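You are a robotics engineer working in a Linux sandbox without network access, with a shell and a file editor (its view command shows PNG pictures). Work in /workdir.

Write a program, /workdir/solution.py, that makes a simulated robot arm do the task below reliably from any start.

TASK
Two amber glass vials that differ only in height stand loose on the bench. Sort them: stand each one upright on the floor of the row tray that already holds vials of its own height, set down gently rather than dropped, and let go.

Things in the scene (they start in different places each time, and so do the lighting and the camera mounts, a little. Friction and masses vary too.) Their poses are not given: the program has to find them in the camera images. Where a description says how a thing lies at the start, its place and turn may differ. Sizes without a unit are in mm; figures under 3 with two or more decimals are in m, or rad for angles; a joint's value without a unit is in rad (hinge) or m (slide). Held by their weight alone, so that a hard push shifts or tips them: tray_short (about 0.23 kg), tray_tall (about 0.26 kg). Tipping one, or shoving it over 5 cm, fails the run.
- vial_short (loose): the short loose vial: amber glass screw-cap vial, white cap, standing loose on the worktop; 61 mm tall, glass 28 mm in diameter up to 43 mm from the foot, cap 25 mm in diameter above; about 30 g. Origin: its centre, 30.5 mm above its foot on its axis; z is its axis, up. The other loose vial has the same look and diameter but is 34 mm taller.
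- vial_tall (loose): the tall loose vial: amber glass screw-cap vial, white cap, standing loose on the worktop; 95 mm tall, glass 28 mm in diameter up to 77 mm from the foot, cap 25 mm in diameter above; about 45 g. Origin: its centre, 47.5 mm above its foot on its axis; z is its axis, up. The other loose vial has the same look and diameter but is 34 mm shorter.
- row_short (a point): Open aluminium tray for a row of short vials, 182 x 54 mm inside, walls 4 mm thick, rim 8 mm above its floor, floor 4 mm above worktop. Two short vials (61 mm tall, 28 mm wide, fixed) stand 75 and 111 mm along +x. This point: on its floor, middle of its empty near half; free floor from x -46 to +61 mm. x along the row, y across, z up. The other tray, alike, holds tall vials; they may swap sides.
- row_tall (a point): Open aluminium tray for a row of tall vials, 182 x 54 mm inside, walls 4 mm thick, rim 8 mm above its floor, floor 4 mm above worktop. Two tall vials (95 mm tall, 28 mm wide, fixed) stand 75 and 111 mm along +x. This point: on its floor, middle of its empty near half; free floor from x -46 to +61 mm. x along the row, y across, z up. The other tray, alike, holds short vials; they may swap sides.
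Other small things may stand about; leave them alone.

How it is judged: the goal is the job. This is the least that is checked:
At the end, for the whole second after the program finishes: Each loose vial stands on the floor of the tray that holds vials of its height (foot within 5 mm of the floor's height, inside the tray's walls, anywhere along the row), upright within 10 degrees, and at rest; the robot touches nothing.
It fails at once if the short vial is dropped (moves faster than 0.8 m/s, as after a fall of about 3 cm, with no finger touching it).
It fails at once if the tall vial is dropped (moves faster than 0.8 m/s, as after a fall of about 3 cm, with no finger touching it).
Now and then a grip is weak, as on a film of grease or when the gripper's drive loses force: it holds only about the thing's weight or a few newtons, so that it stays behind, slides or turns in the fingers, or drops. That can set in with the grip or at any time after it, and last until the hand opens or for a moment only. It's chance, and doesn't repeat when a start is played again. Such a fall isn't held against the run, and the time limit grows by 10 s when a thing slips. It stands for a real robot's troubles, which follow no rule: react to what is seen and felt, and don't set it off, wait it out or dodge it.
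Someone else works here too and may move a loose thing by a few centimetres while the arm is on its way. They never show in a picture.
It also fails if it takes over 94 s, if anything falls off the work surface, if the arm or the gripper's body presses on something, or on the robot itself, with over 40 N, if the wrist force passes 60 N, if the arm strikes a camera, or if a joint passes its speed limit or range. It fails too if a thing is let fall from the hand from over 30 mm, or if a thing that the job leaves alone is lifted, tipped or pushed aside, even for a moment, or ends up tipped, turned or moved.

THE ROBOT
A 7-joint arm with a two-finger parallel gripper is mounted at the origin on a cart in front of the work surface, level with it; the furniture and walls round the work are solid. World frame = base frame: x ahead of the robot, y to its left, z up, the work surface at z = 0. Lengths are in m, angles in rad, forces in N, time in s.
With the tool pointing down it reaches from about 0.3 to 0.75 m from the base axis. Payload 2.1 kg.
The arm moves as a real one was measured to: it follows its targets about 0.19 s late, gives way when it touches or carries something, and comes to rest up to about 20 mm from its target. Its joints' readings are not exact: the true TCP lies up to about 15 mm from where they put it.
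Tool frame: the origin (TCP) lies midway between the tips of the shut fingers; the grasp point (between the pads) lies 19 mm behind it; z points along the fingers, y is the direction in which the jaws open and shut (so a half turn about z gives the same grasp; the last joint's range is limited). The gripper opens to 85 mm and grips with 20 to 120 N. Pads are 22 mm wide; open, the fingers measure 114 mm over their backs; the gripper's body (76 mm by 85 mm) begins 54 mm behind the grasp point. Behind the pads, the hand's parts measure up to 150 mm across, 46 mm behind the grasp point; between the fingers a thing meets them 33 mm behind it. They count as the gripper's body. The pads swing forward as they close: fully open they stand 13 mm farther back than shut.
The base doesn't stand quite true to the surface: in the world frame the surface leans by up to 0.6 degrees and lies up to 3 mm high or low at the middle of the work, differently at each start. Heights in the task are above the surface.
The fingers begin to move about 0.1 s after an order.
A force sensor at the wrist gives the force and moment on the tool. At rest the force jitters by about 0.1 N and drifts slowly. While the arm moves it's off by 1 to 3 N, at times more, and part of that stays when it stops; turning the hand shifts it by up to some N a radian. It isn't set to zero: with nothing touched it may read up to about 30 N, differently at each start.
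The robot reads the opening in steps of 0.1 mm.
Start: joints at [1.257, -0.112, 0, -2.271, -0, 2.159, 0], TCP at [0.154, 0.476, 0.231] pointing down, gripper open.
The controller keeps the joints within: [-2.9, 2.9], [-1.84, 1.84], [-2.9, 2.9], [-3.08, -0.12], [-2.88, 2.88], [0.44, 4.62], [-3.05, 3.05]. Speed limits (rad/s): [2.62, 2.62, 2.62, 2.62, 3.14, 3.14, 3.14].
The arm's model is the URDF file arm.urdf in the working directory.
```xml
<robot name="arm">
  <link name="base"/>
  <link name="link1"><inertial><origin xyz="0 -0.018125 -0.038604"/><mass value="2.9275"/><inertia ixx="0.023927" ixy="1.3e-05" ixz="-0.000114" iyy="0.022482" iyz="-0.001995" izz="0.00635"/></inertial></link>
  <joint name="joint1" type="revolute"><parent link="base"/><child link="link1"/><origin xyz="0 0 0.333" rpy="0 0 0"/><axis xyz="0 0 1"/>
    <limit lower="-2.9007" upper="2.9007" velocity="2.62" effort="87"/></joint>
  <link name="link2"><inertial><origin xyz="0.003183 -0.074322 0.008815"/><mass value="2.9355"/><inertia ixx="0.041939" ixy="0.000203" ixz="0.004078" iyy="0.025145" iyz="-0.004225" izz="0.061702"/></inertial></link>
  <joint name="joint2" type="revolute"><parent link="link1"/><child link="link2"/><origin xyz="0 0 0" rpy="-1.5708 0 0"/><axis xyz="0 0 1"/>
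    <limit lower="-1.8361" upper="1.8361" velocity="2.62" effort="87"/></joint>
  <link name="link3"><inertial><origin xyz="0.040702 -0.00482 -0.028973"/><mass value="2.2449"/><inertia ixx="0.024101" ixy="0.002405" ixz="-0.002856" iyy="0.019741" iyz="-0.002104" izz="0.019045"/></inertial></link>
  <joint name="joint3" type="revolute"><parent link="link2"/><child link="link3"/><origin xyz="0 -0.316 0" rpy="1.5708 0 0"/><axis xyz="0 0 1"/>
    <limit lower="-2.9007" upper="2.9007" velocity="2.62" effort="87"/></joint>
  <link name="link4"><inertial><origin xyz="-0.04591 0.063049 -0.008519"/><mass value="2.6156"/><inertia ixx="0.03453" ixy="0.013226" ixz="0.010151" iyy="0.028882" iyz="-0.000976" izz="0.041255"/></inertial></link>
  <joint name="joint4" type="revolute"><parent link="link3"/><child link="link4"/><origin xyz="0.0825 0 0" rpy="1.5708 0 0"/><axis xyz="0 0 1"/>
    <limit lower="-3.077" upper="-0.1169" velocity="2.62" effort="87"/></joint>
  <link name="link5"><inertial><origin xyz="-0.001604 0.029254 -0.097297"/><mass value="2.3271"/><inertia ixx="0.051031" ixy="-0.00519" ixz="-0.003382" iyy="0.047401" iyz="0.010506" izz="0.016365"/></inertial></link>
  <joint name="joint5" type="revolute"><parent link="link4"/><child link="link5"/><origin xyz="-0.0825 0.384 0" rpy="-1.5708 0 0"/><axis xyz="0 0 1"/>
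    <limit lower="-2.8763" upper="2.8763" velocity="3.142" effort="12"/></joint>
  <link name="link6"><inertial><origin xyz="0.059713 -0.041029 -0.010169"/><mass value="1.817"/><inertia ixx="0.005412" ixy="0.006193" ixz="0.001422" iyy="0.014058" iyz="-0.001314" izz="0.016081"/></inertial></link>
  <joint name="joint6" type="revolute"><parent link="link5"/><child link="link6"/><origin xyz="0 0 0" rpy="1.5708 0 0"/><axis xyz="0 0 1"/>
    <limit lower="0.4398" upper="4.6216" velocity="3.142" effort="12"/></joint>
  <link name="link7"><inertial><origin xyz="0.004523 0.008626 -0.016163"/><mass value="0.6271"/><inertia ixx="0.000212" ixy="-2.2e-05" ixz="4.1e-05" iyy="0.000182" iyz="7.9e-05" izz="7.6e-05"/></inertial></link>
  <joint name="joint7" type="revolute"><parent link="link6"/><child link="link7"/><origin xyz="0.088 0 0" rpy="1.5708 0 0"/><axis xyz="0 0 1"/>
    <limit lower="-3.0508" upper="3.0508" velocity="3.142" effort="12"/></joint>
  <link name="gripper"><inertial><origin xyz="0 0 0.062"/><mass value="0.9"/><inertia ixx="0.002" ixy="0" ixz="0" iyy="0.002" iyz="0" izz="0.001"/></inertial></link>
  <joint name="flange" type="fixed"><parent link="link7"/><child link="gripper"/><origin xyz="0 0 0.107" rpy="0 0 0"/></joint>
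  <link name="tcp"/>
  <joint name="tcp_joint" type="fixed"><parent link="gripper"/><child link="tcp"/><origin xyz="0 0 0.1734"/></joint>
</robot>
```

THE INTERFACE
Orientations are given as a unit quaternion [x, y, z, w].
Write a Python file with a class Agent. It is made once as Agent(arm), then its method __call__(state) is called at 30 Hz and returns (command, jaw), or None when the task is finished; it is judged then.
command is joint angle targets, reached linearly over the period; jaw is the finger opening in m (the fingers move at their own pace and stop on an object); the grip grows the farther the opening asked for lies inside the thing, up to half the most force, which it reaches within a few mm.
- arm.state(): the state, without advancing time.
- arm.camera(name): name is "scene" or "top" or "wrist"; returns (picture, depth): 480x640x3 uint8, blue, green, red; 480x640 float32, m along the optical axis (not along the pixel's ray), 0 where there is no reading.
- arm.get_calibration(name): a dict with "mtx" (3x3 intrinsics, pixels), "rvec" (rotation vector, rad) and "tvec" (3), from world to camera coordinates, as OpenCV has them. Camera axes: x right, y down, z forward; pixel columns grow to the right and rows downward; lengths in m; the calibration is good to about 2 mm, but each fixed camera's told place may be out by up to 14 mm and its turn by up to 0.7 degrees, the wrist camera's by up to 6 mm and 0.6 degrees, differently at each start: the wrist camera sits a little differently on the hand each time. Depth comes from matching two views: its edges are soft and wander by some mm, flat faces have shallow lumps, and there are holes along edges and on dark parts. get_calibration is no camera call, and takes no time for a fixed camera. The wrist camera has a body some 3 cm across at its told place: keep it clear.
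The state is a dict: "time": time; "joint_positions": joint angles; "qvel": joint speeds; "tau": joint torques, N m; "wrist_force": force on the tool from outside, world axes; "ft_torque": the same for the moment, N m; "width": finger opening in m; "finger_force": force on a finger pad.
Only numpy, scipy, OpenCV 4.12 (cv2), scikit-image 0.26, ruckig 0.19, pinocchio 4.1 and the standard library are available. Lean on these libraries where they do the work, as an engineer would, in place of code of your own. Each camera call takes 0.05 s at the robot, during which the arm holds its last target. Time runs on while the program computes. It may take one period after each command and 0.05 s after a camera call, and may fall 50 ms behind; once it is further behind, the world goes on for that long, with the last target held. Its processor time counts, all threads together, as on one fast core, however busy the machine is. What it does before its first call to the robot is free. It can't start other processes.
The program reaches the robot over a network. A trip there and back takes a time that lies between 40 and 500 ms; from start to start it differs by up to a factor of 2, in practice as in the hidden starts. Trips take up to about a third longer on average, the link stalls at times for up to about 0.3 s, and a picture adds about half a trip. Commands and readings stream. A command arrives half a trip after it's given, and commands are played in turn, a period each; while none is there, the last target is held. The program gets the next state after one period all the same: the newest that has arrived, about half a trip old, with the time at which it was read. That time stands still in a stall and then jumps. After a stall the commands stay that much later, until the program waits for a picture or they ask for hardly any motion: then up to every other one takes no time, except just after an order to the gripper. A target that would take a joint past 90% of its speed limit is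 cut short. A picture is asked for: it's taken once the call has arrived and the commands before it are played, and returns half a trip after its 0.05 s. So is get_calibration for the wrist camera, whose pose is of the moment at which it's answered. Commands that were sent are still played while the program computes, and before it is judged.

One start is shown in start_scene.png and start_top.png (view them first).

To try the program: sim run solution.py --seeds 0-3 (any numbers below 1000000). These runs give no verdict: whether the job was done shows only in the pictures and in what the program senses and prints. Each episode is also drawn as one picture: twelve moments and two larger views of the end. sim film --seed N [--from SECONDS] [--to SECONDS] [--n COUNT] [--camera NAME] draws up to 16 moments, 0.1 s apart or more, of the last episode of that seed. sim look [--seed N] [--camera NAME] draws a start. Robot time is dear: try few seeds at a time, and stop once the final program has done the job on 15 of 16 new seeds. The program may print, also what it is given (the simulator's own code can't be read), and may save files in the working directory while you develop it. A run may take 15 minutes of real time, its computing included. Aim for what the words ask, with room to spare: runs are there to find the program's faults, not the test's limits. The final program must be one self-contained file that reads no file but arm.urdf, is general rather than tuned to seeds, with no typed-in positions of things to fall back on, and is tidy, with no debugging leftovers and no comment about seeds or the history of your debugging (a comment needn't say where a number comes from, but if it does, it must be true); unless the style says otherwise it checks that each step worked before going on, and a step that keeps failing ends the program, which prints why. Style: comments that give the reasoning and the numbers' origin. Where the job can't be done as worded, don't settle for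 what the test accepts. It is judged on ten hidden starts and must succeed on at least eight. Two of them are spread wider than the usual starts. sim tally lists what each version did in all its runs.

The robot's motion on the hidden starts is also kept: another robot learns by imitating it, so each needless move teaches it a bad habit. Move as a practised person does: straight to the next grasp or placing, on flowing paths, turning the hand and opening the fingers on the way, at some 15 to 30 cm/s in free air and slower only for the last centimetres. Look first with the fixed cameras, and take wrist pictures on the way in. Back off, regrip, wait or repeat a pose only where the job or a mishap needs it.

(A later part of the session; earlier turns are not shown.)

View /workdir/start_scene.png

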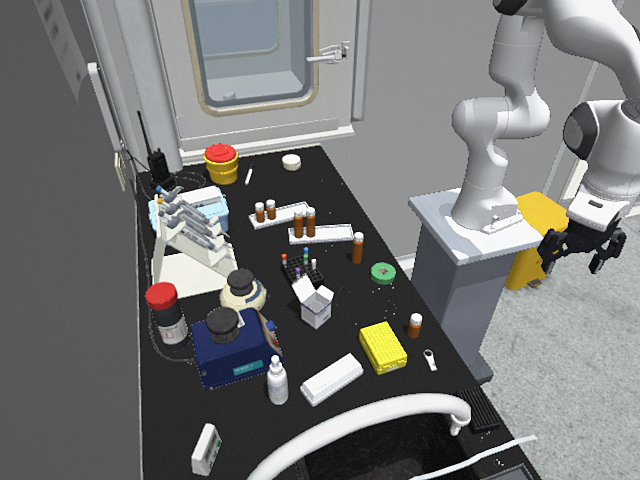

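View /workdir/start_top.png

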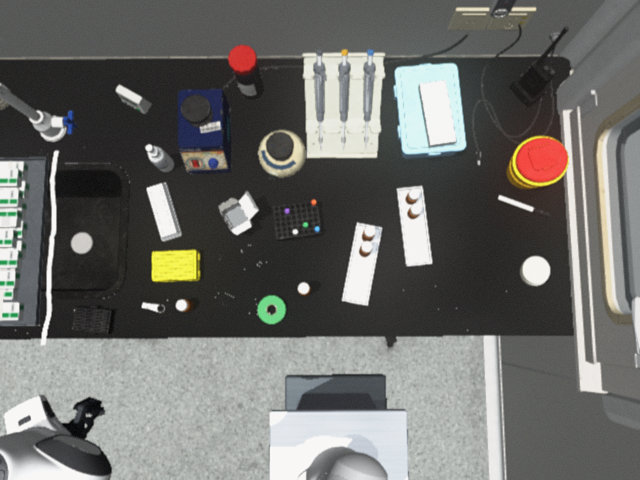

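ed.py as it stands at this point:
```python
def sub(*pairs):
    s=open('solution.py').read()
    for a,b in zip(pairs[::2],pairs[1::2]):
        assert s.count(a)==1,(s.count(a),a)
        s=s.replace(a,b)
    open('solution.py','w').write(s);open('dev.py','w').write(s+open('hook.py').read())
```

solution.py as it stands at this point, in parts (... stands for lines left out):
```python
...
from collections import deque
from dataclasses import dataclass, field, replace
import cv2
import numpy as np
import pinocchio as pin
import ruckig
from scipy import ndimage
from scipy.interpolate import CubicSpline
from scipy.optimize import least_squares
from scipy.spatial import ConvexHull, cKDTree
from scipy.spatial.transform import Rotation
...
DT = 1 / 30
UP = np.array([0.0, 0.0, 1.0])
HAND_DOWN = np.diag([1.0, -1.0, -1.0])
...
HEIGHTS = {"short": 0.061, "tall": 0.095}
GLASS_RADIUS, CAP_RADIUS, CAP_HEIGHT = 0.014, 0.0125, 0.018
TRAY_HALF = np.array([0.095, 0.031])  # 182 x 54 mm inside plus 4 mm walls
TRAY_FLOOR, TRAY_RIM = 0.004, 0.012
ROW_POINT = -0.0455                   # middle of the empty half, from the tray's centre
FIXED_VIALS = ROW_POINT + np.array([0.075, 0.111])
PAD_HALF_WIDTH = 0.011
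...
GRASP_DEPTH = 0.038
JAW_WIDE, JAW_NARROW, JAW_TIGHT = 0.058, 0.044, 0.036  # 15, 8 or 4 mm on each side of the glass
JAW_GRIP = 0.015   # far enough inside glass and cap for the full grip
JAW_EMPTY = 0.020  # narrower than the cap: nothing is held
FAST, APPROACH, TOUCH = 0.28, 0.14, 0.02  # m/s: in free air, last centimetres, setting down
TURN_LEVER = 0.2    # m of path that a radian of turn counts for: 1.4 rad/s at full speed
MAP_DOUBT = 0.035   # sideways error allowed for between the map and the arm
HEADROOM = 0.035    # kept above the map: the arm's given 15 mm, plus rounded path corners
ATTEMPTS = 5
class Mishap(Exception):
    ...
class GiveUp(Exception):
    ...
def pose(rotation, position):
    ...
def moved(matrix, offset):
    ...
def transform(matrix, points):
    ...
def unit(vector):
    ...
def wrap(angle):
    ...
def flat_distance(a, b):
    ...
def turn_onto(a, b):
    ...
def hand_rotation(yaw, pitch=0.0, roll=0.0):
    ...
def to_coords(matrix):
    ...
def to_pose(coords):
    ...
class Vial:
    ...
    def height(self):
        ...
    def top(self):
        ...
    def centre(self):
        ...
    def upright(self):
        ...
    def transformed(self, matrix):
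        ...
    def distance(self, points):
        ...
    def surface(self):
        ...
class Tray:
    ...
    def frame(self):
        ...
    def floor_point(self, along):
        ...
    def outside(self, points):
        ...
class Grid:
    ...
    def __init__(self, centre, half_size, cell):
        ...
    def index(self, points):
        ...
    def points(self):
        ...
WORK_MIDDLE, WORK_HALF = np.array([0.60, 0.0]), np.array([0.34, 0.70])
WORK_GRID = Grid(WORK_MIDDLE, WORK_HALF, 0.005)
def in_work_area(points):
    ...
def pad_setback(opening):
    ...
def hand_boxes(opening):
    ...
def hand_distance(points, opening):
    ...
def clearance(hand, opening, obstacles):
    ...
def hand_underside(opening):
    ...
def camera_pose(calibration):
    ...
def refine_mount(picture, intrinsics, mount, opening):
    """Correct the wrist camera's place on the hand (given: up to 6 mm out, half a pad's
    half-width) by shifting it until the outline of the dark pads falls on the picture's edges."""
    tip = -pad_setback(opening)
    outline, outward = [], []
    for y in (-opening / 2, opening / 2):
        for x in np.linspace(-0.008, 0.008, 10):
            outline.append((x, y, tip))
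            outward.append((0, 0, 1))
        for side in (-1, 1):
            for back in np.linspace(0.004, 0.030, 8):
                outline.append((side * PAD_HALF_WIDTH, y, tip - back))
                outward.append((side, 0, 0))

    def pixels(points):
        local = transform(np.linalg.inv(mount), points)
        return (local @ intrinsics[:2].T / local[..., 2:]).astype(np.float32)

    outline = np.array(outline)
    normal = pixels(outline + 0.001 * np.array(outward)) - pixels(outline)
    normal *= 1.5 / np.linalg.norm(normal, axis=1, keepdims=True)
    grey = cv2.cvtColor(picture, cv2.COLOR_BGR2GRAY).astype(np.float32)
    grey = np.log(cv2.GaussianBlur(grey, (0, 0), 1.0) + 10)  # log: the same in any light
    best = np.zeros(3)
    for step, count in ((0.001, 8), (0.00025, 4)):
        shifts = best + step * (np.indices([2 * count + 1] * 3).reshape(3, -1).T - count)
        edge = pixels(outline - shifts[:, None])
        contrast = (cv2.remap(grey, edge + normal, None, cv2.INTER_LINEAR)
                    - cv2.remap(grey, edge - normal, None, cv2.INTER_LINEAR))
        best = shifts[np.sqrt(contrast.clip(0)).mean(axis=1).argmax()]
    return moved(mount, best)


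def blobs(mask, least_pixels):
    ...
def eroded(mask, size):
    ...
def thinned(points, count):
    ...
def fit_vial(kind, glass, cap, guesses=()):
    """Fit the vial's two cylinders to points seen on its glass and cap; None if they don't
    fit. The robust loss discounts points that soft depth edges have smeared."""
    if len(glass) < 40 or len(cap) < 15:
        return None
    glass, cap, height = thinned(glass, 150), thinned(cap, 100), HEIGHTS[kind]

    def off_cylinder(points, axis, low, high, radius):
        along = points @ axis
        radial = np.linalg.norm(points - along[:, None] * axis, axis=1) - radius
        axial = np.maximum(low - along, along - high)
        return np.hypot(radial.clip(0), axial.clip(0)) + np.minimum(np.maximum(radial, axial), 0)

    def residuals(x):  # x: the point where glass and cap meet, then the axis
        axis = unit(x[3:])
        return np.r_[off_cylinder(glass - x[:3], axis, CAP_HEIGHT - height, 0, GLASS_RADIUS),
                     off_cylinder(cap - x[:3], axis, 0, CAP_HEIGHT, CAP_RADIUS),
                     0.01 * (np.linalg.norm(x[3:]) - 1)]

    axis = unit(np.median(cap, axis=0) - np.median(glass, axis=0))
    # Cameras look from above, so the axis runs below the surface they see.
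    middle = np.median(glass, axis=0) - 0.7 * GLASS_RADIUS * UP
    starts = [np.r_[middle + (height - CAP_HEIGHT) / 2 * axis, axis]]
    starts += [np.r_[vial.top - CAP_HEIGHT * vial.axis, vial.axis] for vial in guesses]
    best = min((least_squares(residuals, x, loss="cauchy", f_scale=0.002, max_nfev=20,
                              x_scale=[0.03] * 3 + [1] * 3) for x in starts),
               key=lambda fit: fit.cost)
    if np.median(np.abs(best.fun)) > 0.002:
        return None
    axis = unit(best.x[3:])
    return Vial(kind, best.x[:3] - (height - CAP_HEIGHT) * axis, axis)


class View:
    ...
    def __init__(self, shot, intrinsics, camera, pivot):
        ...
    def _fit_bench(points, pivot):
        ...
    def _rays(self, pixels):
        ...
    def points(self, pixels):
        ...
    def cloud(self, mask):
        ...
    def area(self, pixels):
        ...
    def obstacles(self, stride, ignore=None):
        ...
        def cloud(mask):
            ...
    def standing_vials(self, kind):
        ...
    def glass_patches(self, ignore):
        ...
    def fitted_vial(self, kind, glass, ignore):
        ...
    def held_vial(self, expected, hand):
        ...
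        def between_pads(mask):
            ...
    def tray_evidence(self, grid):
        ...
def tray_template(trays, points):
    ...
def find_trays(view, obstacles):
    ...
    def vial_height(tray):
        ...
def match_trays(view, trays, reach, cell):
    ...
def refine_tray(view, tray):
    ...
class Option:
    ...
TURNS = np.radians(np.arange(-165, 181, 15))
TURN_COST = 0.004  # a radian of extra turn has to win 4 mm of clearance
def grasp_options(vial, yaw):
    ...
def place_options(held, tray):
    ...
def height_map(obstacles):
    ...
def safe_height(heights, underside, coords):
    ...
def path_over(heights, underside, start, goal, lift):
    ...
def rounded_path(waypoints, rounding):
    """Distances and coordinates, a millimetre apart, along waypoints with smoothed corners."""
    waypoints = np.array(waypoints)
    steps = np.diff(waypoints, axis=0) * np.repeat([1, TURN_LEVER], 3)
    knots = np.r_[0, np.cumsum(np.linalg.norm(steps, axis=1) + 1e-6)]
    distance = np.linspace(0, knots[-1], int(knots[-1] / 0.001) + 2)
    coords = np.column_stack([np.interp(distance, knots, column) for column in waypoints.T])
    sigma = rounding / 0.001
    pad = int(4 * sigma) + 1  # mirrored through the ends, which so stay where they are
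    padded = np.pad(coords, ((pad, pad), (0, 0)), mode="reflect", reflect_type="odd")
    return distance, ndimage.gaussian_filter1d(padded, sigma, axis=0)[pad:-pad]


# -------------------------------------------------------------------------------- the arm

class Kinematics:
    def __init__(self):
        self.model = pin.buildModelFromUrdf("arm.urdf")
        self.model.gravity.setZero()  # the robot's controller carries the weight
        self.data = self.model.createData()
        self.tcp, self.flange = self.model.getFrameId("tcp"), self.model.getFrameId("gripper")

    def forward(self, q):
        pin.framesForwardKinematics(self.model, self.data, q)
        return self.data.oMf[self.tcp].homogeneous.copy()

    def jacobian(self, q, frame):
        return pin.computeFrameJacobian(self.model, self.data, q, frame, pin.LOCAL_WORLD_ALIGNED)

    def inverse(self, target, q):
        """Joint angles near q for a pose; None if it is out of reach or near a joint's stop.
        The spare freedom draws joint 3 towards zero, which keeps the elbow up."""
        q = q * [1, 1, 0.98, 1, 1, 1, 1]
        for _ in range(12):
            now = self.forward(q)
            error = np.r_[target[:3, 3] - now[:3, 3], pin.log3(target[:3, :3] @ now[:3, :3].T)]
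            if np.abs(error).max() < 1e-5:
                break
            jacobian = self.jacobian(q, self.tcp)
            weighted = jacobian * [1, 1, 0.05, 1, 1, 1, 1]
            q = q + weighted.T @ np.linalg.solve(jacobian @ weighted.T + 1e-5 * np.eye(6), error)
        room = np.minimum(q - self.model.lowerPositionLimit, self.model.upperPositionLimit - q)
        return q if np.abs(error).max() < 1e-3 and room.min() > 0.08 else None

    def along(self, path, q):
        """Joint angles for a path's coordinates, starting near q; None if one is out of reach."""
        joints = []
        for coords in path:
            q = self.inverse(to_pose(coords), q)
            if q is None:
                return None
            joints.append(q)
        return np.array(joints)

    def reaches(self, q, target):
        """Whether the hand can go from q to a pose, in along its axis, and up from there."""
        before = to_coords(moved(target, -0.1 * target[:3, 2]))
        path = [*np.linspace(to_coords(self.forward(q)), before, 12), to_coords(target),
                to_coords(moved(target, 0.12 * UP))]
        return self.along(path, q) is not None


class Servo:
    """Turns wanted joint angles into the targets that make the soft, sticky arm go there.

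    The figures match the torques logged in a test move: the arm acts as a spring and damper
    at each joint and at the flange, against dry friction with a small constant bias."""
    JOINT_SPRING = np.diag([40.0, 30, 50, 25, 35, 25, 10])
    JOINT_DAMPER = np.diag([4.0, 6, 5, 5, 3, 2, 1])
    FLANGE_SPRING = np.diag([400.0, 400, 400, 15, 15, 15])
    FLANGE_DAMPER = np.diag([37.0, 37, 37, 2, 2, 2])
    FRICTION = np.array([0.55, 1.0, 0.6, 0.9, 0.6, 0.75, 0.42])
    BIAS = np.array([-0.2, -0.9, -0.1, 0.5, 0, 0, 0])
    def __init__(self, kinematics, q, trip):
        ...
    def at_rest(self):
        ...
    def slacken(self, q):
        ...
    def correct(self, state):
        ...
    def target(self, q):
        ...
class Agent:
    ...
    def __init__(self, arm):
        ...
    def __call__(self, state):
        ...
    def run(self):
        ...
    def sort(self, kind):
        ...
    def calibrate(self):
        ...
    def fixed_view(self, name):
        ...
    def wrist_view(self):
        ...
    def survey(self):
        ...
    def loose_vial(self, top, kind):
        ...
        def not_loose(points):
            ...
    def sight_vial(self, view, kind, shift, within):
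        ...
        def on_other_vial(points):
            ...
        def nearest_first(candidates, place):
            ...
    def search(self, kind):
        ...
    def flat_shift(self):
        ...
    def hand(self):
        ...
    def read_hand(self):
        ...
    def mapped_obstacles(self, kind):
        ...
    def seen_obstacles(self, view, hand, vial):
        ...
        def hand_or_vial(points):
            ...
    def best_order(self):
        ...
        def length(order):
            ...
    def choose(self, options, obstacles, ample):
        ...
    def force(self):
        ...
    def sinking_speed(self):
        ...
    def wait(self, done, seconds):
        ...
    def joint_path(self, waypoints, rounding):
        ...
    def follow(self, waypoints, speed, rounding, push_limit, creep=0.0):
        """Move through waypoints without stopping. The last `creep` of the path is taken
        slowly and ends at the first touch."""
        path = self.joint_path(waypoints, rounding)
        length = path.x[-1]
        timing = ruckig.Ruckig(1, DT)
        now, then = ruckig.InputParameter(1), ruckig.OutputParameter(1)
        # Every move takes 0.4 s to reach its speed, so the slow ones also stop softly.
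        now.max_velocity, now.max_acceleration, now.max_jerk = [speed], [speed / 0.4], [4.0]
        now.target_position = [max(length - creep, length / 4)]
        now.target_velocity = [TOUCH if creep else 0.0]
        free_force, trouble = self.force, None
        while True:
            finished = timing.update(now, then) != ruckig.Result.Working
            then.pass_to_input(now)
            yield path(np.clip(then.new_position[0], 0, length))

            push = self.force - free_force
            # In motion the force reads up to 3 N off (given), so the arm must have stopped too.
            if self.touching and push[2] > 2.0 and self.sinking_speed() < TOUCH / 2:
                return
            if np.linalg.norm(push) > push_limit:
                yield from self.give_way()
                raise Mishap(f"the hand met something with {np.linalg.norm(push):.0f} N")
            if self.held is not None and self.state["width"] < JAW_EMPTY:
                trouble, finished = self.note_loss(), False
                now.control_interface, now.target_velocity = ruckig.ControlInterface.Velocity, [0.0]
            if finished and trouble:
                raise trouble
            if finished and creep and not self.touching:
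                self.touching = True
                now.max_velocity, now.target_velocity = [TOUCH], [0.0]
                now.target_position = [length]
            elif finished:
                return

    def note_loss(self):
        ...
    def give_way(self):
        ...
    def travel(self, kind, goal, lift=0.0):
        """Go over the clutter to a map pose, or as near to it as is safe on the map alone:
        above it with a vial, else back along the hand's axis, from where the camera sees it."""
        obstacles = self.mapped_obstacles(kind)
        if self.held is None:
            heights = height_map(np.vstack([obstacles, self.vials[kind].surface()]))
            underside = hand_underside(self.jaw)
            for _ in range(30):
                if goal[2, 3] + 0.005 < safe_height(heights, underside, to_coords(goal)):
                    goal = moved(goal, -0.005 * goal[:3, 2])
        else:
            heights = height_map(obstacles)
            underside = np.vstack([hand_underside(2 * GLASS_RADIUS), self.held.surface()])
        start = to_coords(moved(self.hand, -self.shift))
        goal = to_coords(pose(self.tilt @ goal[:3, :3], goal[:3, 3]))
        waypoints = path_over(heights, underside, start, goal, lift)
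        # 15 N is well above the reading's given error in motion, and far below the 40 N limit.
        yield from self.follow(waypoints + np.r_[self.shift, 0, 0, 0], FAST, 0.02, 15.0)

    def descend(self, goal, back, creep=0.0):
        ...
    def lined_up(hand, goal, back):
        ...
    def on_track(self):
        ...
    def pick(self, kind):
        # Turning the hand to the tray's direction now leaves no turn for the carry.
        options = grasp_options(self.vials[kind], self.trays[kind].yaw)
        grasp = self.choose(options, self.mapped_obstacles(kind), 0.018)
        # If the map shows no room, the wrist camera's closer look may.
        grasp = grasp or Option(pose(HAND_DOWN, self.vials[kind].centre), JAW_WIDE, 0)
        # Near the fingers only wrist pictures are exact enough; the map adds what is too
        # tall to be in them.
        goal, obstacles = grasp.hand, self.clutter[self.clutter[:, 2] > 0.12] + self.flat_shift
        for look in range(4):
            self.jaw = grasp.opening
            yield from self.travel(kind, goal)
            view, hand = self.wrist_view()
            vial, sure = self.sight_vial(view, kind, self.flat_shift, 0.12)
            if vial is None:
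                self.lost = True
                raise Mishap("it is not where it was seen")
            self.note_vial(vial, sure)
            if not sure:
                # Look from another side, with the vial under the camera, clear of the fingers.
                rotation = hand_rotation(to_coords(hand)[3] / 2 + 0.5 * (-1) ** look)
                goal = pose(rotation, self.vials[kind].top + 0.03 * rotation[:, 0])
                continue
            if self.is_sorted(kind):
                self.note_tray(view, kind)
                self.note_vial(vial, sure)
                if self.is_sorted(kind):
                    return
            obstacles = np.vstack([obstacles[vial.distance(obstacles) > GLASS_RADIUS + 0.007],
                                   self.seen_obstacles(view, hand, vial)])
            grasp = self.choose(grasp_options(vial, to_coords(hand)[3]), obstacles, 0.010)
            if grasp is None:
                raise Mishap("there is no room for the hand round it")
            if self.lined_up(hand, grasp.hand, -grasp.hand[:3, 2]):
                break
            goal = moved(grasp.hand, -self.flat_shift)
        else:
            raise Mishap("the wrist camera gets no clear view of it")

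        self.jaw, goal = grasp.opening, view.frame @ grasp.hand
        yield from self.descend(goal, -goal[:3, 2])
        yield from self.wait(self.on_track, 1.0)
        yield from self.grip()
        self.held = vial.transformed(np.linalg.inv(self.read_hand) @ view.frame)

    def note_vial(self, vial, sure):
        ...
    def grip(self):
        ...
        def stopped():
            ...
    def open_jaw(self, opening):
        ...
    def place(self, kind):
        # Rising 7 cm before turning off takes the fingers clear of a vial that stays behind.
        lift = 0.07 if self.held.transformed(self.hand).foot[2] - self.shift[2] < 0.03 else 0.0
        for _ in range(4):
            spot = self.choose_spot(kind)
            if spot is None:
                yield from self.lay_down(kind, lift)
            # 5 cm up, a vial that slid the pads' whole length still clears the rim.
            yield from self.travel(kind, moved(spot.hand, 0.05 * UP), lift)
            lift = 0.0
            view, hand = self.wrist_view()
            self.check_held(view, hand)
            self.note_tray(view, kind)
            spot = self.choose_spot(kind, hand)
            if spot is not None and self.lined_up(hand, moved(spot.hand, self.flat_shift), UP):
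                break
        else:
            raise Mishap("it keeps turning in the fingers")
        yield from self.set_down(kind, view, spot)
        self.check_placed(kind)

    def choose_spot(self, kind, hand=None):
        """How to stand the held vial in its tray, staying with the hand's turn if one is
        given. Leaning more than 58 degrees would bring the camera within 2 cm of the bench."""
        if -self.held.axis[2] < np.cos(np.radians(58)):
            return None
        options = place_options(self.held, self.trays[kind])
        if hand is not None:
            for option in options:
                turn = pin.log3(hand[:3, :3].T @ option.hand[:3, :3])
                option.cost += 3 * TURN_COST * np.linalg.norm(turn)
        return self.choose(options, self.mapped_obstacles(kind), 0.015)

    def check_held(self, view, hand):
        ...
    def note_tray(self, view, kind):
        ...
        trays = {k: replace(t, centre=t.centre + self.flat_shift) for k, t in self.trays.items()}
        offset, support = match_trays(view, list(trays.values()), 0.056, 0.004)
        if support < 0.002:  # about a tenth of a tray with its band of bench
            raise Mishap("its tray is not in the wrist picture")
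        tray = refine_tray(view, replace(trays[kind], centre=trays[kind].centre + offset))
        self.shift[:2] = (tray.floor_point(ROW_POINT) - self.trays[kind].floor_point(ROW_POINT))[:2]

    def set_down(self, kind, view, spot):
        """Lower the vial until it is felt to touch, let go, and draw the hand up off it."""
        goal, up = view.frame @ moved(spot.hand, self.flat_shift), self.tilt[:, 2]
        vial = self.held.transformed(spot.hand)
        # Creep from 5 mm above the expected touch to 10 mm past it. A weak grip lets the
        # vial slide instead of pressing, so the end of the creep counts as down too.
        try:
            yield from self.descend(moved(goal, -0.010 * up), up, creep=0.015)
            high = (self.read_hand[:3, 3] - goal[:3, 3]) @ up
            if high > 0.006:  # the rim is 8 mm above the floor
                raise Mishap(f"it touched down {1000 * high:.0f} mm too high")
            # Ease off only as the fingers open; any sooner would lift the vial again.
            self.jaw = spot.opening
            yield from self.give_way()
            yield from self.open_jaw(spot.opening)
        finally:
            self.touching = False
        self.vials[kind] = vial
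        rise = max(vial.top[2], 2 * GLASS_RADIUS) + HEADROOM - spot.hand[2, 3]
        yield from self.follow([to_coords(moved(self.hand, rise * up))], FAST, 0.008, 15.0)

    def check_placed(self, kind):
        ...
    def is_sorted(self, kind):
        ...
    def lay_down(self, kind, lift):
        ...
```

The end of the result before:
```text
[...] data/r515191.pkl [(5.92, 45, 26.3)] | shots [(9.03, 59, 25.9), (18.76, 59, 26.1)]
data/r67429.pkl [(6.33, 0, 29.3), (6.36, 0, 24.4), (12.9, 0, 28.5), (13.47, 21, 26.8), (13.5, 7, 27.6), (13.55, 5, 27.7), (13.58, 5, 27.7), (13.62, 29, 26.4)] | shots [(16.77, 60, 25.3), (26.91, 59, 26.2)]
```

```bash
cd /workdir; python3 - <<'E'
from ed import sub
s=open('solution.py').read()
def between(a,b): i=s.index(a);return s[i:s.index(b,i)]
sub('''    if len(glass) < 40 or len(cap) < 15:
''','''    if len(glass) < 40 or (len(cap) < 15 and not guesses):
''',
between('    axis = unit(np.median(cap','    best = min((least'),
'''    starts = [np.r_[vial.top - CAP_HEIGHT * vial.axis, vial.axis] for vial in guesses]
    if len(cap) >= 15:
        axis = unit(np.median(cap, axis=0) - np.median(glass, axis=0))
        # Cameras look from above, so the axis runs below the surface they see.
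        middle = np.median(glass, axis=0) - 0.7 * GLASS_RADIUS * UP
        starts.append(np.r_[middle + (height - CAP_HEIGHT) / 2 * axis, axis])
''',
'for _ in range(30):\n','for _ in range(20):  # 10 cm at most: so far the reach has been checked\n',
'''        before = to_coords(moved(target, -0.1 * target[:3, 2]))
        path = [*np.linspace(to_coords(self.forward(q)), before, 12), to_coords(target),
                to_coords(moved(target, 0.12 * UP))]
''','''        before = moved(target, -0.1 * target[:3, 2])
        path = [*np.linspace(to_coords(self.forward(q)), to_coords(moved(before, 0.03 * UP)), 12),
                *map(to_coords, (before, target, moved(target, 0.12 * UP)))]
''',
'''        obstacles = self.mapped_obstacles(kind)
        if self.held is None:
''','''        # A vial still waiting on the bench gets a wider berth: it may be moved meanwhile.
        berth = [vial.top + 0.025 * np.array([np.cos(turn), np.sin(turn), 0])
                 for other, vial in self.vials.items() for turn in TURNS
                 if other != kind and not self.is_sorted(other)]
        obstacles = np.vstack([self.mapped_obstacles(kind), *berth])
        if self.held is None:
''',
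'''            self.note_tray(view, kind)
            spot =''','''            self.note_tray(view, kind)
            self.note_waiting_vial(view, kind)
            spot =''',
'''    def set_down(self''','''    def note_waiting_vial(self, view, kind):
        """The other vial may have been moved into the hand's way."""
        for other in HEIGHTS:
            if other != kind and not self.is_sorted(other):
                vial, sure = self.sight_vial(view, other, self.flat_shift, 0.06)
                if sure:
                    self.note_vial(vial, sure)

    def set_down(self''')
E
cat > inject2.py <<'E'

_B=Agent
class Agent(_B):
    n=0;k=0
    def __call__(s,st):
        r=super().__call__(st)
        if r is None: return r
        if s.held is not None or s.n>0: s.n+=1
        return (r[0],0.0285) if 1<=s.n<18 else r
    def descend(s,goal,back,creep=0.0):
        if not creep:
            s.k+=1
            if s.k==3: goal=moved(goal,0.028*goal[:3,1])
        yield from super().descend(goal,back,creep)
E
cat dev.py inject2.py > drop.py; sim run drop.py --seeds 11-12
```

```text
seed 11: ran (30.36 s, 0.35 s of it while the program computed)
  peaks (forces smoothed over 0.04 s; joint_speed as a share of its limit): {'wrist_N': 31.33, 'joint_speed': 0.3}
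  printed:
      [3.54] vial short True [478.9 221.    0.2] [  0.   0. 100.] vs map [30.4 -3.1  0.2] qvel 0.002
      [5.38] held top [ -2.5   1.1 -38.8] [  0.2  -0.2 -57.3] w 0.025992 f 59
    7.1 s, short vial: it slipped out of the fingers.
      [9.67] vial short True [479.8 221.6   0.3] [  0.   0. 100.] vs map [13.4 -3.   0.3] qvel 0.001
      [11.31] held top [ -3.1   0.5 -37.5] [  0.2  -0.1 -57.3] w 0.025992 f 59
      [14.17] seen top [ -4.3   0.  -37.5] [  0.7   0.2 -57.3] f 59
      [14.17] tray shift [18.3 -9.8  3. ] d [-0. -8.  0.]
      [15.91] release err [ 0.8  0.1 -0.8] F [-0.3  0.8  3.8]
      [17.52] vial short True [ 546.5 -236.9    4.1] [  0.   0. 100.] vs map [-0.2 -1.1  0.1] qvel 0.003
      [17.52] placed short [ 0.1 -1.1  0.1]
      [19.27] vial tall True [436.6 -65.4   0.2] [  0.   0. 100.] vs map [8.6 2.2 0.2] qvel 0.015
    20.3 s, tall vial: the hand met something with 11 N.
    20.9 s, tall vial: the hand met something with 16 N.
      [22.06] vial tall True [436.  -66.4   0.5] [  0.   0. 100.] vs map [-0.6 -1.   0.3] qvel 0.012
      [23.70] held top [ -0.1  -0.5 -38.8] [  0.1  -0.  -57.3] w 0.025992 f 59
      [25.90] seen top [  0.5   0.1 -37.2] [  0.5   0.5 -57.3] f 22
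      [25.99] tray shift [18.3 -9.8  2.9] d [ 0. -0.  0.]
      [27.51] release err [ 0.5  0.6 -0.2] F [0.9 2.3 2.8]
      [28.94] vial tall True [ 480.3 -350.8    4.2] [  0.   0. 100.] vs map [ 0.1 -0.7  0.2] qvel 0.001
      [28.94] placed tall [ 0.2 -0.7  0.2]
    Both vials were seen standing in their trays.
      log 292932 trip 0.13
seed 12: ran (30.9 s, 0.28 s of it while the program computed)
  peaks (forces smoothed over 0.04 s; joint_speed as a share of its limit): {'wrist_N': 33.58, 'joint_speed': 0.3}
  printed:
      [3.64] vial tall True [377.5 305.7   0.3] [  0.   0. 100.] vs map [ 10.6 -14.8   0.3] qvel 0.001
      [5.34] held top [  0.5   0.4 -39.5] [ -0.   -0.1 -57.3] w 0.026106 f 59
    6.9 s, tall vial: it slipped out of the fingers.
      [9.04] vial tall True [377.6 304.5   0.4] [  0.   0. 100.] vs map [ 2.  16.2  0.4] qvel 0.002
      [10.74] held top [ -2.3  -0.9 -39.4] [  0.    0.  -57.3] w 0.026106 f 59
      [14.08] seen top [ -4.1   0.4 -39.1] [  0.7   0.6 -57.3] f 59
      [14.13] tray shift [  6.4 -22.9   8.3] d [  0. -14.   0.]
      [14.13] vial short True [482.  -59.7   0. ] [  0.   0. 100.] vs map [-0.6  0.2  0. ] qvel 0.002
      [15.69] release err [ 0.6  0.7 -0.7] F [-1.6  1.7  4.1]
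      [17.27] vial tall True [ 575.3 -228.6    4.1] [  0.   0. 100.] vs map [-1.3 -0.6  0.1] qvel 0.002
      [17.27] placed tall [-1.2 -0.8  0.1]
      [18.94] vial short True [486.1 -57.    0.3] [  0.   0. 100.] vs map [4.1 2.7 0.3] qvel 0.001
    20.1 s, short vial: the hand met something with 28 N.
    20.8 s, short vial: the hand met something with 15 N.
      [22.00] vial short True [483.  -55.9   0.3] [  0.   0. 100.] vs map [-3.1  1.  -0. ] qvel 0.015
      [23.70] held top [ -3.7   0.  -37.1] [  0.3  -0.1 -57.3] w 0.025878 f 59
      [26.10] seen top [ -3.6  -0.  -36. ] [  1.1   0.2 -57.3] f 59
      [26.10] tray shift [  4.4 -20.9   7.7] d [-2.  2.  0.]
      [27.67] release err [1.1 0.3 0.7] F [-0.8  1.4  3.4]
      [29.43] vial short True [ 455.2 -366.6    4.1] [  0.   0. 100.] vs map [ 0.8 -2.5  0.1] qvel 0.001
      [29.43] placed short [ 1.2 -2.3  0.1]
    Both vials were seen standing in their trays.
      log 226393 trip 0.26
seed 11 drawn, picture: /workdir/pics/film_28_11.png
seed 12 drawn, picture: /workdir/pics/film_28_12.png
2 run
```

```bash
cd /workdir; python3 - <<'E'
from ed import sub
sub('''                yield from self.give_way()
                raise Mishap(f"the hand met''','''                yield from self.give_way()
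                # The next move takes the force then read for its zero.
                yield from self.wait(lambda: np.linalg.norm(self.force - free_force) < 4.0, 0.5)
                raise Mishap(f"the hand met''',
"# Every move takes 0.4 s to","# Every move takes about half a second to",
"so the slow ones also stop softly.","so slow ones stop softly.",
"(given: up to 6 mm out, half a pad's\n    half-width) by shifting it until the outline of the dark pads falls on the picture's edges.","(given: up to 6 mm out, much for a 22 mm\n    pad) by shifting it until the outline of the dark pads falls on the picture's edges.",
"The figures match the torques logged in a test move:","The figures roughly match the torques logged in a test move:",
" the arm acts as a spring and damper\n    at each joint"," the arm acts as a spring and\n    damper at each joint",
"Leaning more than 58 degrees would bring the camera within 2 cm of the bench.","Leaning more than 58 degrees would bring the camera too near the bench.")
E
awk 'length>100{print FILENAME": "FNR": "length}' solution.py; sed -n '/^class Agent/,$p' solution.py
```

```text
solution.py: 1265: 101
class Agent:
    """The job is a generator that yields the wanted joint angles for each period."""

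    def __init__(self, arm):
        self.kinematics = Kinematics()
        self.arm = arm
        self.state = self.servo = None
        self.jaw = JAW_WIDE
        self.forces = deque(maxlen=3)
        self.touching = False        # pressing a vial down: the servo must not fight that
        self.held = None             # the vial in the hand, in the tool frame
        self.lost = False            # the vial being sorted is not where the map has it
        self.sighted = False         # the wrist camera has had a first sight of a vial
        self.shift = np.zeros(3)     # robot's coordinates less the map's, as last seen
        self.tilt = np.eye(3)        # the bench's lean in the robot's coordinates, likewise
        self.job = self.run()

    def __call__(self, state):
        fresh = self.state is not None and state["time"] > self.state["time"]
        self.state = state
        self.forces.append(state["wrist_force"])
        if fresh and not self.touching:
            self.servo.correct(state)
        q = next(self.job, None)
        return None if q is None else (self.servo.target(q), self.jaw)

    def run(self):
        try:
            self.calibrate()
            self.survey()
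            for kind in self.best_order():
                yield from self.sort(kind)
            print("Both vials were seen standing in their trays.")
        except GiveUp as reason:
            print(f"Giving up: {reason}.")

    def sort(self, kind):
        for _ in range(ATTEMPTS):
            try:
                if self.lost:
                    yield from self.search(kind)
                if self.held is None:
                    yield from self.pick(kind)
                if self.held is not None:  # else it was found standing in its tray
                    yield from self.place(kind)
                return
            except Mishap as reason:
                print(f"{self.state['time']:.1f} s, {kind} vial: {reason}.")
        raise GiveUp(f"the {kind} vial is not in its tray after {ATTEMPTS} attempts")

    # Looking.

    def calibrate(self):
        """While the arm still stands at its start: the link's delay, the wrist camera's mount."""
        q = np.array(self.state["joint_positions"])
        self.home = self.kinematics.forward(q)
        picture, _ = self.arm.camera("wrist")
        before = self.arm.state()["time"]
        told = self.arm.get_calibration("wrist")
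        self.trip = np.clip(self.arm.state()["time"] - before, 0.04, 0.5)  # the given range
        self.servo = Servo(self.kinematics, q, self.trip)
        self.intrinsics = np.array(told["mtx"])
        self.mount = refine_mount(picture, self.intrinsics,
                                  np.linalg.inv(self.home) @ camera_pose(told), self.state["width"])

    def fixed_view(self, name):
        told = self.arm.get_calibration(name)
        return View(self.arm.camera(name), np.array(told["mtx"]), camera_pose(told), WORK_MIDDLE)

    def wrist_view(self):
        """A wrist picture and the hand's pose in it. The reading that comes with a picture is
        only roughly of its moment, so a picture of a moving arm is taken again."""
        for _ in range(3):
            shot = self.arm.camera("wrist")
            self.state = self.arm.state()
            if np.abs(self.state["qvel"][:6]).max() < 0.05:
                break
        self.servo.at_rest()
        hand = self.read_hand
        view = View(shot, self.intrinsics, hand @ self.mount, hand[:3, 3])
        self.tilt = view.frame[:3, :3]
        self.shift[2] = transform(view.frame, np.r_[hand[:2, 3], 0])[2]
        return view, np.linalg.inv(view.frame) @ hand

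    def survey(self):
        """Map the trays, the loose vials and the clutter from the top camera."""
        for _ in range(3):
            try:
                view = self.fixed_view("top")
                self.clutter = view.obstacles(1)
                self.trays = find_trays(view, self.clutter)
                self.vials = {kind: self.loose_vial(view, kind) for kind in HEIGHTS}
            except Mishap as reason:
                print(f"Survey: {reason}.")
                continue
            for vial in self.vials.values():
                self.clutter = self.clutter[vial.distance(self.clutter) > 0.026]
            return
        raise GiveUp("the top camera does not show both trays and both vials")

    def loose_vial(self, top, kind):
        """By its cap from above or, failing that, by the height of its glass from the side."""
        def not_loose(points):
            return ((np.min([tray.outside(points) for tray in self.trays.values()], axis=0) < 0.005)
                    | ~in_work_area(points) | (flat_distance(points, np.zeros(2)) > 0.78))

        for vial in top.standing_vials(kind):
            if not not_loose(vial.foot):
                return Vial(kind, vial.foot * [1, 1, 0])
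        for glass in self.fixed_view("scene").glass_patches(not_loose):
            low, high = np.percentile(glass[:, 2], [5, 95])
            if low < 0.025 and abs(high - (HEIGHTS[kind] - CAP_HEIGHT)) < 0.015:
                return Vial(kind, np.median(glass, axis=0) * [1, 1, 0])
        raise Mishap(f"no loose {kind} vial is seen")

    def sight_vial(self, view, kind, shift, within):
        """The vial nearest to where the map has it, in the view's coordinates (the map's plus
        shift), and whether its pose is sure; if only some glass shows, it is not."""
        expected = self.vials[kind].centre + shift
        others = [tray.floor_point(along) for tray in self.trays.values() for along in FIXED_VIALS]
        others += [vial.centre for vial in self.vials.values() if vial.kind != kind]

        def on_other_vial(points):
            return np.min([flat_distance(points, other + shift) for other in others], 0) < 0.024

        def nearest_first(candidates, place):
            near = [c for c in candidates if flat_distance(place(c), expected) < within]
            return sorted(near, key=lambda c: flat_distance(place(c), expected))

        for vial in nearest_first(view.standing_vials(kind), lambda vial: vial.foot):
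            if not on_other_vial(vial.foot):
                return vial, True
        # The other loose vial may have been moved since it was mapped.
        others += [vial.foot - shift for other in HEIGHTS if other != kind
                   for vial in view.standing_vials(other)]
        patches = nearest_first(view.glass_patches(on_other_vial), lambda glass: glass.mean(axis=0))
        for glass in patches[:2]:
            vial = view.fitted_vial(kind, glass, on_other_vial)
            if vial is not None:
                return vial, True
        return (Vial(kind, patches[0].mean(axis=0) * [1, 1, 0]) if patches else None), False

    def search(self, kind):
        """Find a vial that got away: from where the arm is, else with the arm out of the way."""
        self.jaw = JAW_WIDE
        vial, _ = self.sight_vial(self.wrist_view()[0], kind, self.flat_shift, 0.3)
        if vial is not None:
            vial = replace(vial, foot=vial.foot - self.flat_shift)
        else:
            vial, _ = self.sight_vial(self.fixed_view("top"), kind, np.zeros(3), 0.4)
        if vial is None:
            yield from self.travel(kind, self.home)
            vial, _ = self.sight_vial(self.fixed_view("top"), kind, np.zeros(3), 0.8)
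        if vial is None:
            raise Mishap("no camera shows it")
        self.vials[kind], self.lost = vial, False

    # Choosing.

    @property
    def flat_shift(self):
        """Levelled wrist coordinates less the map's."""
        return self.shift * [1, 1, 0]

    @property
    def hand(self):
        """The pose the hand was last sent to."""
        return self.kinematics.forward(self.servo.q)

    @property
    def read_hand(self):
        """The hand's pose by the newest joint readings."""
        return self.kinematics.forward(self.state["joint_positions"])

    def mapped_obstacles(self, kind):
        others = [vial.surface() for vial in self.vials.values() if vial.kind != kind]
        return np.vstack([self.clutter, *others])

    def seen_obstacles(self, view, hand, vial):
        """The obstacles in a wrist view: all but the hand itself and the vial."""
        def hand_or_vial(points):
            local = transform(np.linalg.inv(hand), points)
            return ((hand_distance(local, self.state["width"]) < 0.006)
                    | (vial.distance(points) < GLASS_RADIUS + 0.003))

        return view.obstacles(3, hand_or_vial)

    def best_order(self):
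        """The order with the shorter path, but the tall vial first if it is in the hand's
        way at the short one (the hand's given half width, 75 mm, plus the vial's)."""
        if flat_distance(self.vials["short"].foot, self.vials["tall"].foot) < 0.1:
            return ["tall", "short"]

        def length(order):
            stops = np.array([self.home[:3, 3]] + [
                point for kind in order
                for point in (self.vials[kind].foot, self.trays[kind].floor_point(ROW_POINT))])
            return flat_distance(stops[1:], stops[:-1]).sum()

        return min(["short", "tall"], ["tall", "short"], key=length)

    def choose(self, options, obstacles, ample):
        """The best reachable option. Clearance counts up to `ample`, and under 2 mm is none."""
        obstacles = obstacles[flat_distance(obstacles, options[0].hand[:3, 3]) < 0.4]
        best, best_cost = None, np.inf
        for option in sorted(options, key=lambda option: option.cost):
            if option.cost >= best_cost:
                break
            gap = clearance(option.hand, option.opening, obstacles)
            cost = option.cost + max(ample - gap, 0)
            if (gap > 0.002 and cost < best_cost
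                    and self.kinematics.reaches(self.servo.q, option.hand)):
                best, best_cost = option, cost
        return best

    # Moving.

    @property
    def force(self):
        return np.mean(self.forces, axis=0)

    def sinking_speed(self):
        return -self.kinematics.jacobian(self.servo.q, self.kinematics.tcp)[2] @ self.state["qvel"]

    def wait(self, done, seconds):
        """Hold still until done(), for at most that long beyond the link's delay."""
        for _ in range(int((seconds + self.trip) / DT)):
            if done():
                return True
            yield self.servo.q
        return done()

    def joint_path(self, waypoints, rounding):
        """Joint angles as a spline over the distance travelled. Where a joint has to turn
        fast the distance is stretched, to hold it to about 1.5 rad/s (the limit is 2.62)."""
        distance, path = rounded_path([to_coords(self.hand), *waypoints], rounding)
        picks = np.unique(np.linspace(0, len(path) - 1, len(path) // 6 + 2).astype(int))
        joints = self.kinematics.along(path[picks[1:]], self.servo.q)
        if joints is None:
            raise Mishap("the path leaves the arm's reach")
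        joints = np.vstack([self.servo.q, joints])
        steps = np.diff(distance[picks])
        stretch = np.abs(np.diff(joints, axis=0)).max(axis=1) / steps * FAST / 1.5
        stretch = ndimage.gaussian_filter1d(stretch.clip(1), 2.0, mode="nearest")
        return CubicSpline(np.r_[0, np.cumsum(steps * stretch)], joints)

    def follow(self, waypoints, speed, rounding, push_limit, creep=0.0):
        """Move through waypoints without stopping. The last `creep` of the path is taken
        slowly and ends at the first touch."""
        path = self.joint_path(waypoints, rounding)
        length = path.x[-1]
        timing = ruckig.Ruckig(1, DT)
        now, then = ruckig.InputParameter(1), ruckig.OutputParameter(1)
        # Every move takes about half a second to reach its speed, so slow ones stop softly.
        now.max_velocity, now.max_acceleration, now.max_jerk = [speed], [speed / 0.4], [4.0]
        now.target_position = [max(length - creep, length / 4)]
        now.target_velocity = [TOUCH if creep else 0.0]
        free_force, trouble = self.force, None
        while True:
            finished = timing.update(now, then) != ruckig.Result.Working
            then.pass_to_input(now)
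            yield path(np.clip(then.new_position[0], 0, length))

            push = self.force - free_force
            # In motion the force reads up to 3 N off (given), so the arm must have stopped too.
            if self.touching and push[2] > 2.0 and self.sinking_speed() < TOUCH / 2:
                return
            if np.linalg.norm(push) > push_limit:
                yield from self.give_way()
                # The next move takes the force then read for its zero.
                yield from self.wait(lambda: np.linalg.norm(self.force - free_force) < 4.0, 0.5)
                raise Mishap(f"the hand met something with {np.linalg.norm(push):.0f} N")
            if self.held is not None and self.state["width"] < JAW_EMPTY:
                trouble, finished = self.note_loss(), False
                now.control_interface, now.target_velocity = ruckig.ControlInterface.Velocity, [0.0]
            if finished and trouble:
                raise trouble
            if finished and creep and not self.touching:
                self.touching = True
                now.max_velocity, now.target_velocity = [TOUCH], [0.0]
                now.target_position = [length]
            elif finished:
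                return

    def note_loss(self):
        hand = moved(self.read_hand, -self.shift)
        self.vials[self.held.kind] = Vial(self.held.kind, hand[:3, 3] * [1, 1, 0])
        self.held, self.lost, self.touching = None, True, False
        return Mishap("it slipped out of the fingers")

    def give_way(self):
        """Take the target back to where the arm was stopped, so that it presses no more."""
        start, stopped = self.servo.q, np.array(self.state["joint_positions"])
        periods = max(5, int(np.abs(stopped - start).max() / 0.015))
        for phase in np.linspace(0, np.pi, periods + 1)[1:]:
            yield self.servo.slacken(start + (stopped - start) * (1 - np.cos(phase)) / 2)

    def travel(self, kind, goal, lift=0.0):
        """Go over the clutter to a map pose, or as near to it as is safe on the map alone:
        above it with a vial, else back along the hand's axis, from where the camera sees it."""
        # A vial still waiting on the bench gets a wider berth: it may be moved meanwhile.
        berth = [vial.top + 0.025 * np.array([np.cos(turn), np.sin(turn), 0])
                 for other, vial in self.vials.items() for turn in TURNS
                 if other != kind and not self.is_sorted(other)]
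        obstacles = np.vstack([self.mapped_obstacles(kind), *berth])
        if self.held is None:
            heights = height_map(np.vstack([obstacles, self.vials[kind].surface()]))
            underside = hand_underside(self.jaw)
            for _ in range(20):  # 10 cm at most: so far the reach has been checked
                if goal[2, 3] + 0.005 < safe_height(heights, underside, to_coords(goal)):
                    goal = moved(goal, -0.005 * goal[:3, 2])
        else:
            heights = height_map(obstacles)
            underside = np.vstack([hand_underside(2 * GLASS_RADIUS), self.held.surface()])
        start = to_coords(moved(self.hand, -self.shift))
        goal = to_coords(pose(self.tilt @ goal[:3, :3], goal[:3, 3]))
        waypoints = path_over(heights, underside, start, goal, lift)
        # 15 N is well above the reading's given error in motion, and far below the 40 N limit.
        yield from self.follow(waypoints + np.r_[self.shift, 0, 0, 0], FAST, 0.02, 15.0)

    def descend(self, goal, back, creep=0.0):
        """Curve, within the first 3 cm, onto the line that runs `back` from a pose, and go
        down that line."""
        drop = (self.hand[:3, 3] - goal[:3, 3]) @ back
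        above = moved(goal, max(drop - 0.015, drop / 2) * back)
        yield from self.follow([to_coords(above), to_coords(goal)], APPROACH, 0.008, 9.0, creep)

    @staticmethod
    def lined_up(hand, goal, back):
        """Whether the hand is near enough to that line for the picture to have shown the way."""
        turn = np.linalg.norm(pin.log3(hand[:3, :3].T @ goal[:3, :3]))
        return turn < 0.6 and np.linalg.norm(np.cross(hand[:3, 3] - goal[:3, 3], back)) < 0.065

    def on_track(self):
        jacobian = self.kinematics.jacobian(self.servo.q, self.kinematics.tcp)
        return np.linalg.norm(jacobian[:2] @ self.servo.error) < 0.003

    # The steps.

    def pick(self, kind):
        # Turning the hand to the tray's direction now leaves no turn for the carry.
        options = grasp_options(self.vials[kind], self.trays[kind].yaw)
        grasp = self.choose(options, self.mapped_obstacles(kind), 0.018)
        # If the map shows no room, the wrist camera's closer look may.
        grasp = grasp or Option(pose(HAND_DOWN, self.vials[kind].centre), JAW_WIDE, 0)
        # Near the fingers only wrist pictures are exact enough; the map adds what is too
        # tall to be in them.
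        goal, obstacles = grasp.hand, self.clutter[self.clutter[:, 2] > 0.12] + self.flat_shift
        for look in range(4):
            self.jaw = grasp.opening
            yield from self.travel(kind, goal)
            view, hand = self.wrist_view()
            vial, sure = self.sight_vial(view, kind, self.flat_shift, 0.12)
            if vial is None:
                self.lost = True
                raise Mishap("it is not where it was seen")
            self.note_vial(vial, sure)
            if not sure:
                # Look from another side, with the vial under the camera, clear of the fingers.
                rotation = hand_rotation(to_coords(hand)[3] / 2 + 0.5 * (-1) ** look)
                goal = pose(rotation, self.vials[kind].top + 0.03 * rotation[:, 0])
                continue
            if self.is_sorted(kind):
                self.note_tray(view, kind)
                self.note_vial(vial, sure)
                if self.is_sorted(kind):
                    return
            obstacles = np.vstack([obstacles[vial.distance(obstacles) > GLASS_RADIUS + 0.007],
                                   self.seen_obstacles(view, hand, vial)])
            grasp = self.choose(grasp_options(vial, to_coords(hand)[3]), obstacles, 0.010)
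            if grasp is None:
                raise Mishap("there is no room for the hand round it")
            if self.lined_up(hand, grasp.hand, -grasp.hand[:3, 2]):
                break
            goal = moved(grasp.hand, -self.flat_shift)
        else:
            raise Mishap("the wrist camera gets no clear view of it")

        self.jaw, goal = grasp.opening, view.frame @ grasp.hand
        yield from self.descend(goal, -goal[:3, 2])
        yield from self.wait(self.on_track, 1.0)
        yield from self.grip()
        self.held = vial.transformed(np.linalg.inv(self.read_hand) @ view.frame)

    def note_vial(self, vial, sure):
        """Enter a wrist sighting in the map. At the first one, the difference may be the
        map's error or the vial may have been moved, so only a part is put down to the map."""
        if sure and not self.sighted:
            self.sighted = True
            self.shift[:2] = 0.6 * (vial.centre - self.vials[vial.kind].centre)[:2]
        self.vials[vial.kind] = replace(vial, foot=vial.foot - self.flat_shift)

    def grip(self):
        opening, self.jaw = self.jaw, JAW_GRIP
        readings = {}

        def stopped():
            readings[self.state["time"]] = self.state["width"]
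            widths = list(readings.values())[-3:]
            return len(widths) == 3 and widths[0] < opening - 0.006 and np.ptp(widths) < 0.0004

        yield from self.wait(stopped, 1.2)
        width = self.state["width"]
        if not 0.024 < width < 0.031:  # squeezing the 28 mm glass, the gripper reads 26 mm
            yield from self.open_jaw(opening)
            raise Mishap(f"the fingers shut to {1000 * width:.0f} mm, not on the glass")

    def open_jaw(self, opening):
        self.jaw, self.held = opening, None
        if not (yield from self.wait(lambda: self.state["width"] > 0.033, 2.0)):
            raise GiveUp("the fingers do not open")

    def place(self, kind):
        # Rising 7 cm before turning off takes the fingers clear of a vial that stays behind.
        lift = 0.07 if self.held.transformed(self.hand).foot[2] - self.shift[2] < 0.03 else 0.0
        for _ in range(4):
            spot = self.choose_spot(kind)
            if spot is None:
                yield from self.lay_down(kind, lift)
            # 5 cm up, a vial that slid the pads' whole length still clears the rim.
            yield from self.travel(kind, moved(spot.hand, 0.05 * UP), lift)
            lift = 0.0
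            view, hand = self.wrist_view()
            self.check_held(view, hand)
            self.note_tray(view, kind)
            self.note_waiting_vial(view, kind)
            spot = self.choose_spot(kind, hand)
            if spot is not None and self.lined_up(hand, moved(spot.hand, self.flat_shift), UP):
                break
        else:
            raise Mishap("it keeps turning in the fingers")
        yield from self.set_down(kind, view, spot)
        self.check_placed(kind)

    def choose_spot(self, kind, hand=None):
        """How to stand the held vial in its tray, staying with the hand's turn if one is
        given. Leaning more than 58 degrees would bring the camera too near the bench."""
        if -self.held.axis[2] < np.cos(np.radians(58)):
            return None
        options = place_options(self.held, self.trays[kind])
        if hand is not None:
            for option in options:
                turn = pin.log3(hand[:3, :3].T @ option.hand[:3, :3])
                option.cost += 3 * TURN_COST * np.linalg.norm(turn)
        return self.choose(options, self.mapped_obstacles(kind), 0.015)

    def check_held(self, view, hand):
        """See how the vial now sits in the fingers: it may have slid or turned."""
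        if self.state["width"] < JAW_EMPTY:
            raise self.note_loss()
        seen = view.held_vial(self.held.transformed(hand), hand)
        if seen is None:
            print("The vial's seat in the fingers is not clear to see; going by the grasp.")
            return
        seen = seen.transformed(np.linalg.inv(hand))
        # The camera sees the glass at a grazing angle, so for small differences the pose
        # known from the grasp is the better one.
        if seen.axis @ self.held.axis < np.cos(0.08):
            self.held = seen
        elif np.linalg.norm(seen.top - self.held.top) > 0.003:
            self.held.foot = self.held.foot + seen.top - self.held.top
        # The flat pads centre the vial and keep it square to the jaws' axis.
        self.held = replace(self.held, foot=self.held.foot * [1, 0, 1],
                            axis=unit(self.held.axis * [1, 0, 1]))

    def note_tray(self, view, kind):
        """Line the map up with the tray below. Both trays are matched together first, so
        that one is not taken for its neighbour."""
        trays = {k: replace(t, centre=t.centre + self.flat_shift) for k, t in self.trays.items()}
        offset, support = match_trays(view, list(trays.values()), 0.056, 0.004)
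        if support < 0.002:  # about a tenth of a tray with its band of bench
            raise Mishap("its tray is not in the wrist picture")
        tray = refine_tray(view, replace(trays[kind], centre=trays[kind].centre + offset))
        self.shift[:2] = (tray.floor_point(ROW_POINT) - self.trays[kind].floor_point(ROW_POINT))[:2]

    def note_waiting_vial(self, view, kind):
        """The other vial may have been moved into the hand's way."""
        for other in HEIGHTS:
            if other != kind and not self.is_sorted(other):
                vial, sure = self.sight_vial(view, other, self.flat_shift, 0.06)
                if sure:
                    self.note_vial(vial, sure)

    def set_down(self, kind, view, spot):
        """Lower the vial until it is felt to touch, let go, and draw the hand up off it."""
        goal, up = view.frame @ moved(spot.hand, self.flat_shift), self.tilt[:, 2]
        vial = self.held.transformed(spot.hand)
        # Creep from 5 mm above the expected touch to 10 mm past it. A weak grip lets the
        # vial slide instead of pressing, so the end of the creep counts as down too.
        try:
            yield from self.descend(moved(goal, -0.010 * up), up, creep=0.015)
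            high = (self.read_hand[:3, 3] - goal[:3, 3]) @ up
            if high > 0.006:  # the rim is 8 mm above the floor
                raise Mishap(f"it touched down {1000 * high:.0f} mm too high")
            # Ease off only as the fingers open; any sooner would lift the vial again.
            self.jaw = spot.opening
            yield from self.give_way()
            yield from self.open_jaw(spot.opening)
        finally:
            self.touching = False
        self.vials[kind] = vial
        rise = max(vial.top[2], 2 * GLASS_RADIUS) + HEADROOM - spot.hand[2, 3]
        yield from self.follow([to_coords(moved(self.hand, rise * up))], FAST, 0.008, 15.0)

    def check_placed(self, kind):
        view, _ = self.wrist_view()
        vial, sure = self.sight_vial(view, kind, self.flat_shift, 0.12)
        if vial is None:
            self.lost = True
            raise Mishap("it is not where it was set down")
        self.note_vial(vial, sure)
        if not (sure and self.is_sorted(kind)):
            raise Mishap("it is not seen to stand on the tray's floor")

    def is_sorted(self, kind):
        """On the floor, the axis is a radius and a wall (18 mm) or more from the outside."""
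        vial = self.vials[kind]
        return (vial.upright and vial.foot[2] < TRAY_FLOOR + 0.005
                and self.trays[kind].outside(vial.foot) < -0.015)

    def lay_down(self, kind, lift):
        """Lay a vial that cannot be stood up as it is held on the nearest open bench, cap
        towards the robot, where the hand can lean to take it anew."""
        places = WORK_GRID.points()
        room = ndimage.distance_transform_edt(height_map(self.mapped_obstacles(kind)) == 0)
        room = np.minimum(room * WORK_GRID.cell + MAP_DOUBT,
                          np.min([t.outside(places) for t in self.trays.values()], axis=0))
        merit = np.minimum(room, 0.08) - 0.05 * flat_distance(places, self.hand[:3, 3])
        # The middle of the reach leaves the arm room to lean; the bench is surely solid
        # between the things that stand on it.
        standing = [t.centre[1] for t in self.trays.values()] + \
                   [v.foot[1] for v in self.vials.values()]
        merit[(np.abs(np.linalg.norm(places, axis=2) - 0.5) > 0.06)
              | (places[..., 1] < min(standing) - 0.1) | (places[..., 1] > max(standing) + 0.1)] = -1
        centre = places[np.unravel_index(merit.argmax(), merit.shape)] + GLASS_RADIUS * UP

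        axis = HAND_DOWN @ self.held.axis
        level = turn_onto(axis, axis * [1, 1, 0]) @ HAND_DOWN
        to_robot = np.arctan2(-centre[1], -centre[0]) - np.arctan2(axis[1], axis[0])
        options = []
        for turn in TURNS:
            rotation = pin.rpy.rpyToMatrix(0.0, 0.0, to_robot + turn) @ level
            options.append(Option(pose(rotation, centre - rotation @ self.held.centre),
                                  JAW_NARROW, TURN_COST * abs(abs(turn) - 1.0)))
        spot = self.choose(options, self.mapped_obstacles(kind), 0.015)
        if spot is None:
            raise GiveUp(f"the {kind} vial can be neither stood up nor laid down")
        spot.hand[2, 3] = max(spot.hand[2, 3], 0.004)
        yield from self.travel(kind, spot.hand, lift)
        yield from self.set_down(kind, self.wrist_view()[0], spot)
        raise Mishap("it had to be laid down for a better grasp")
```

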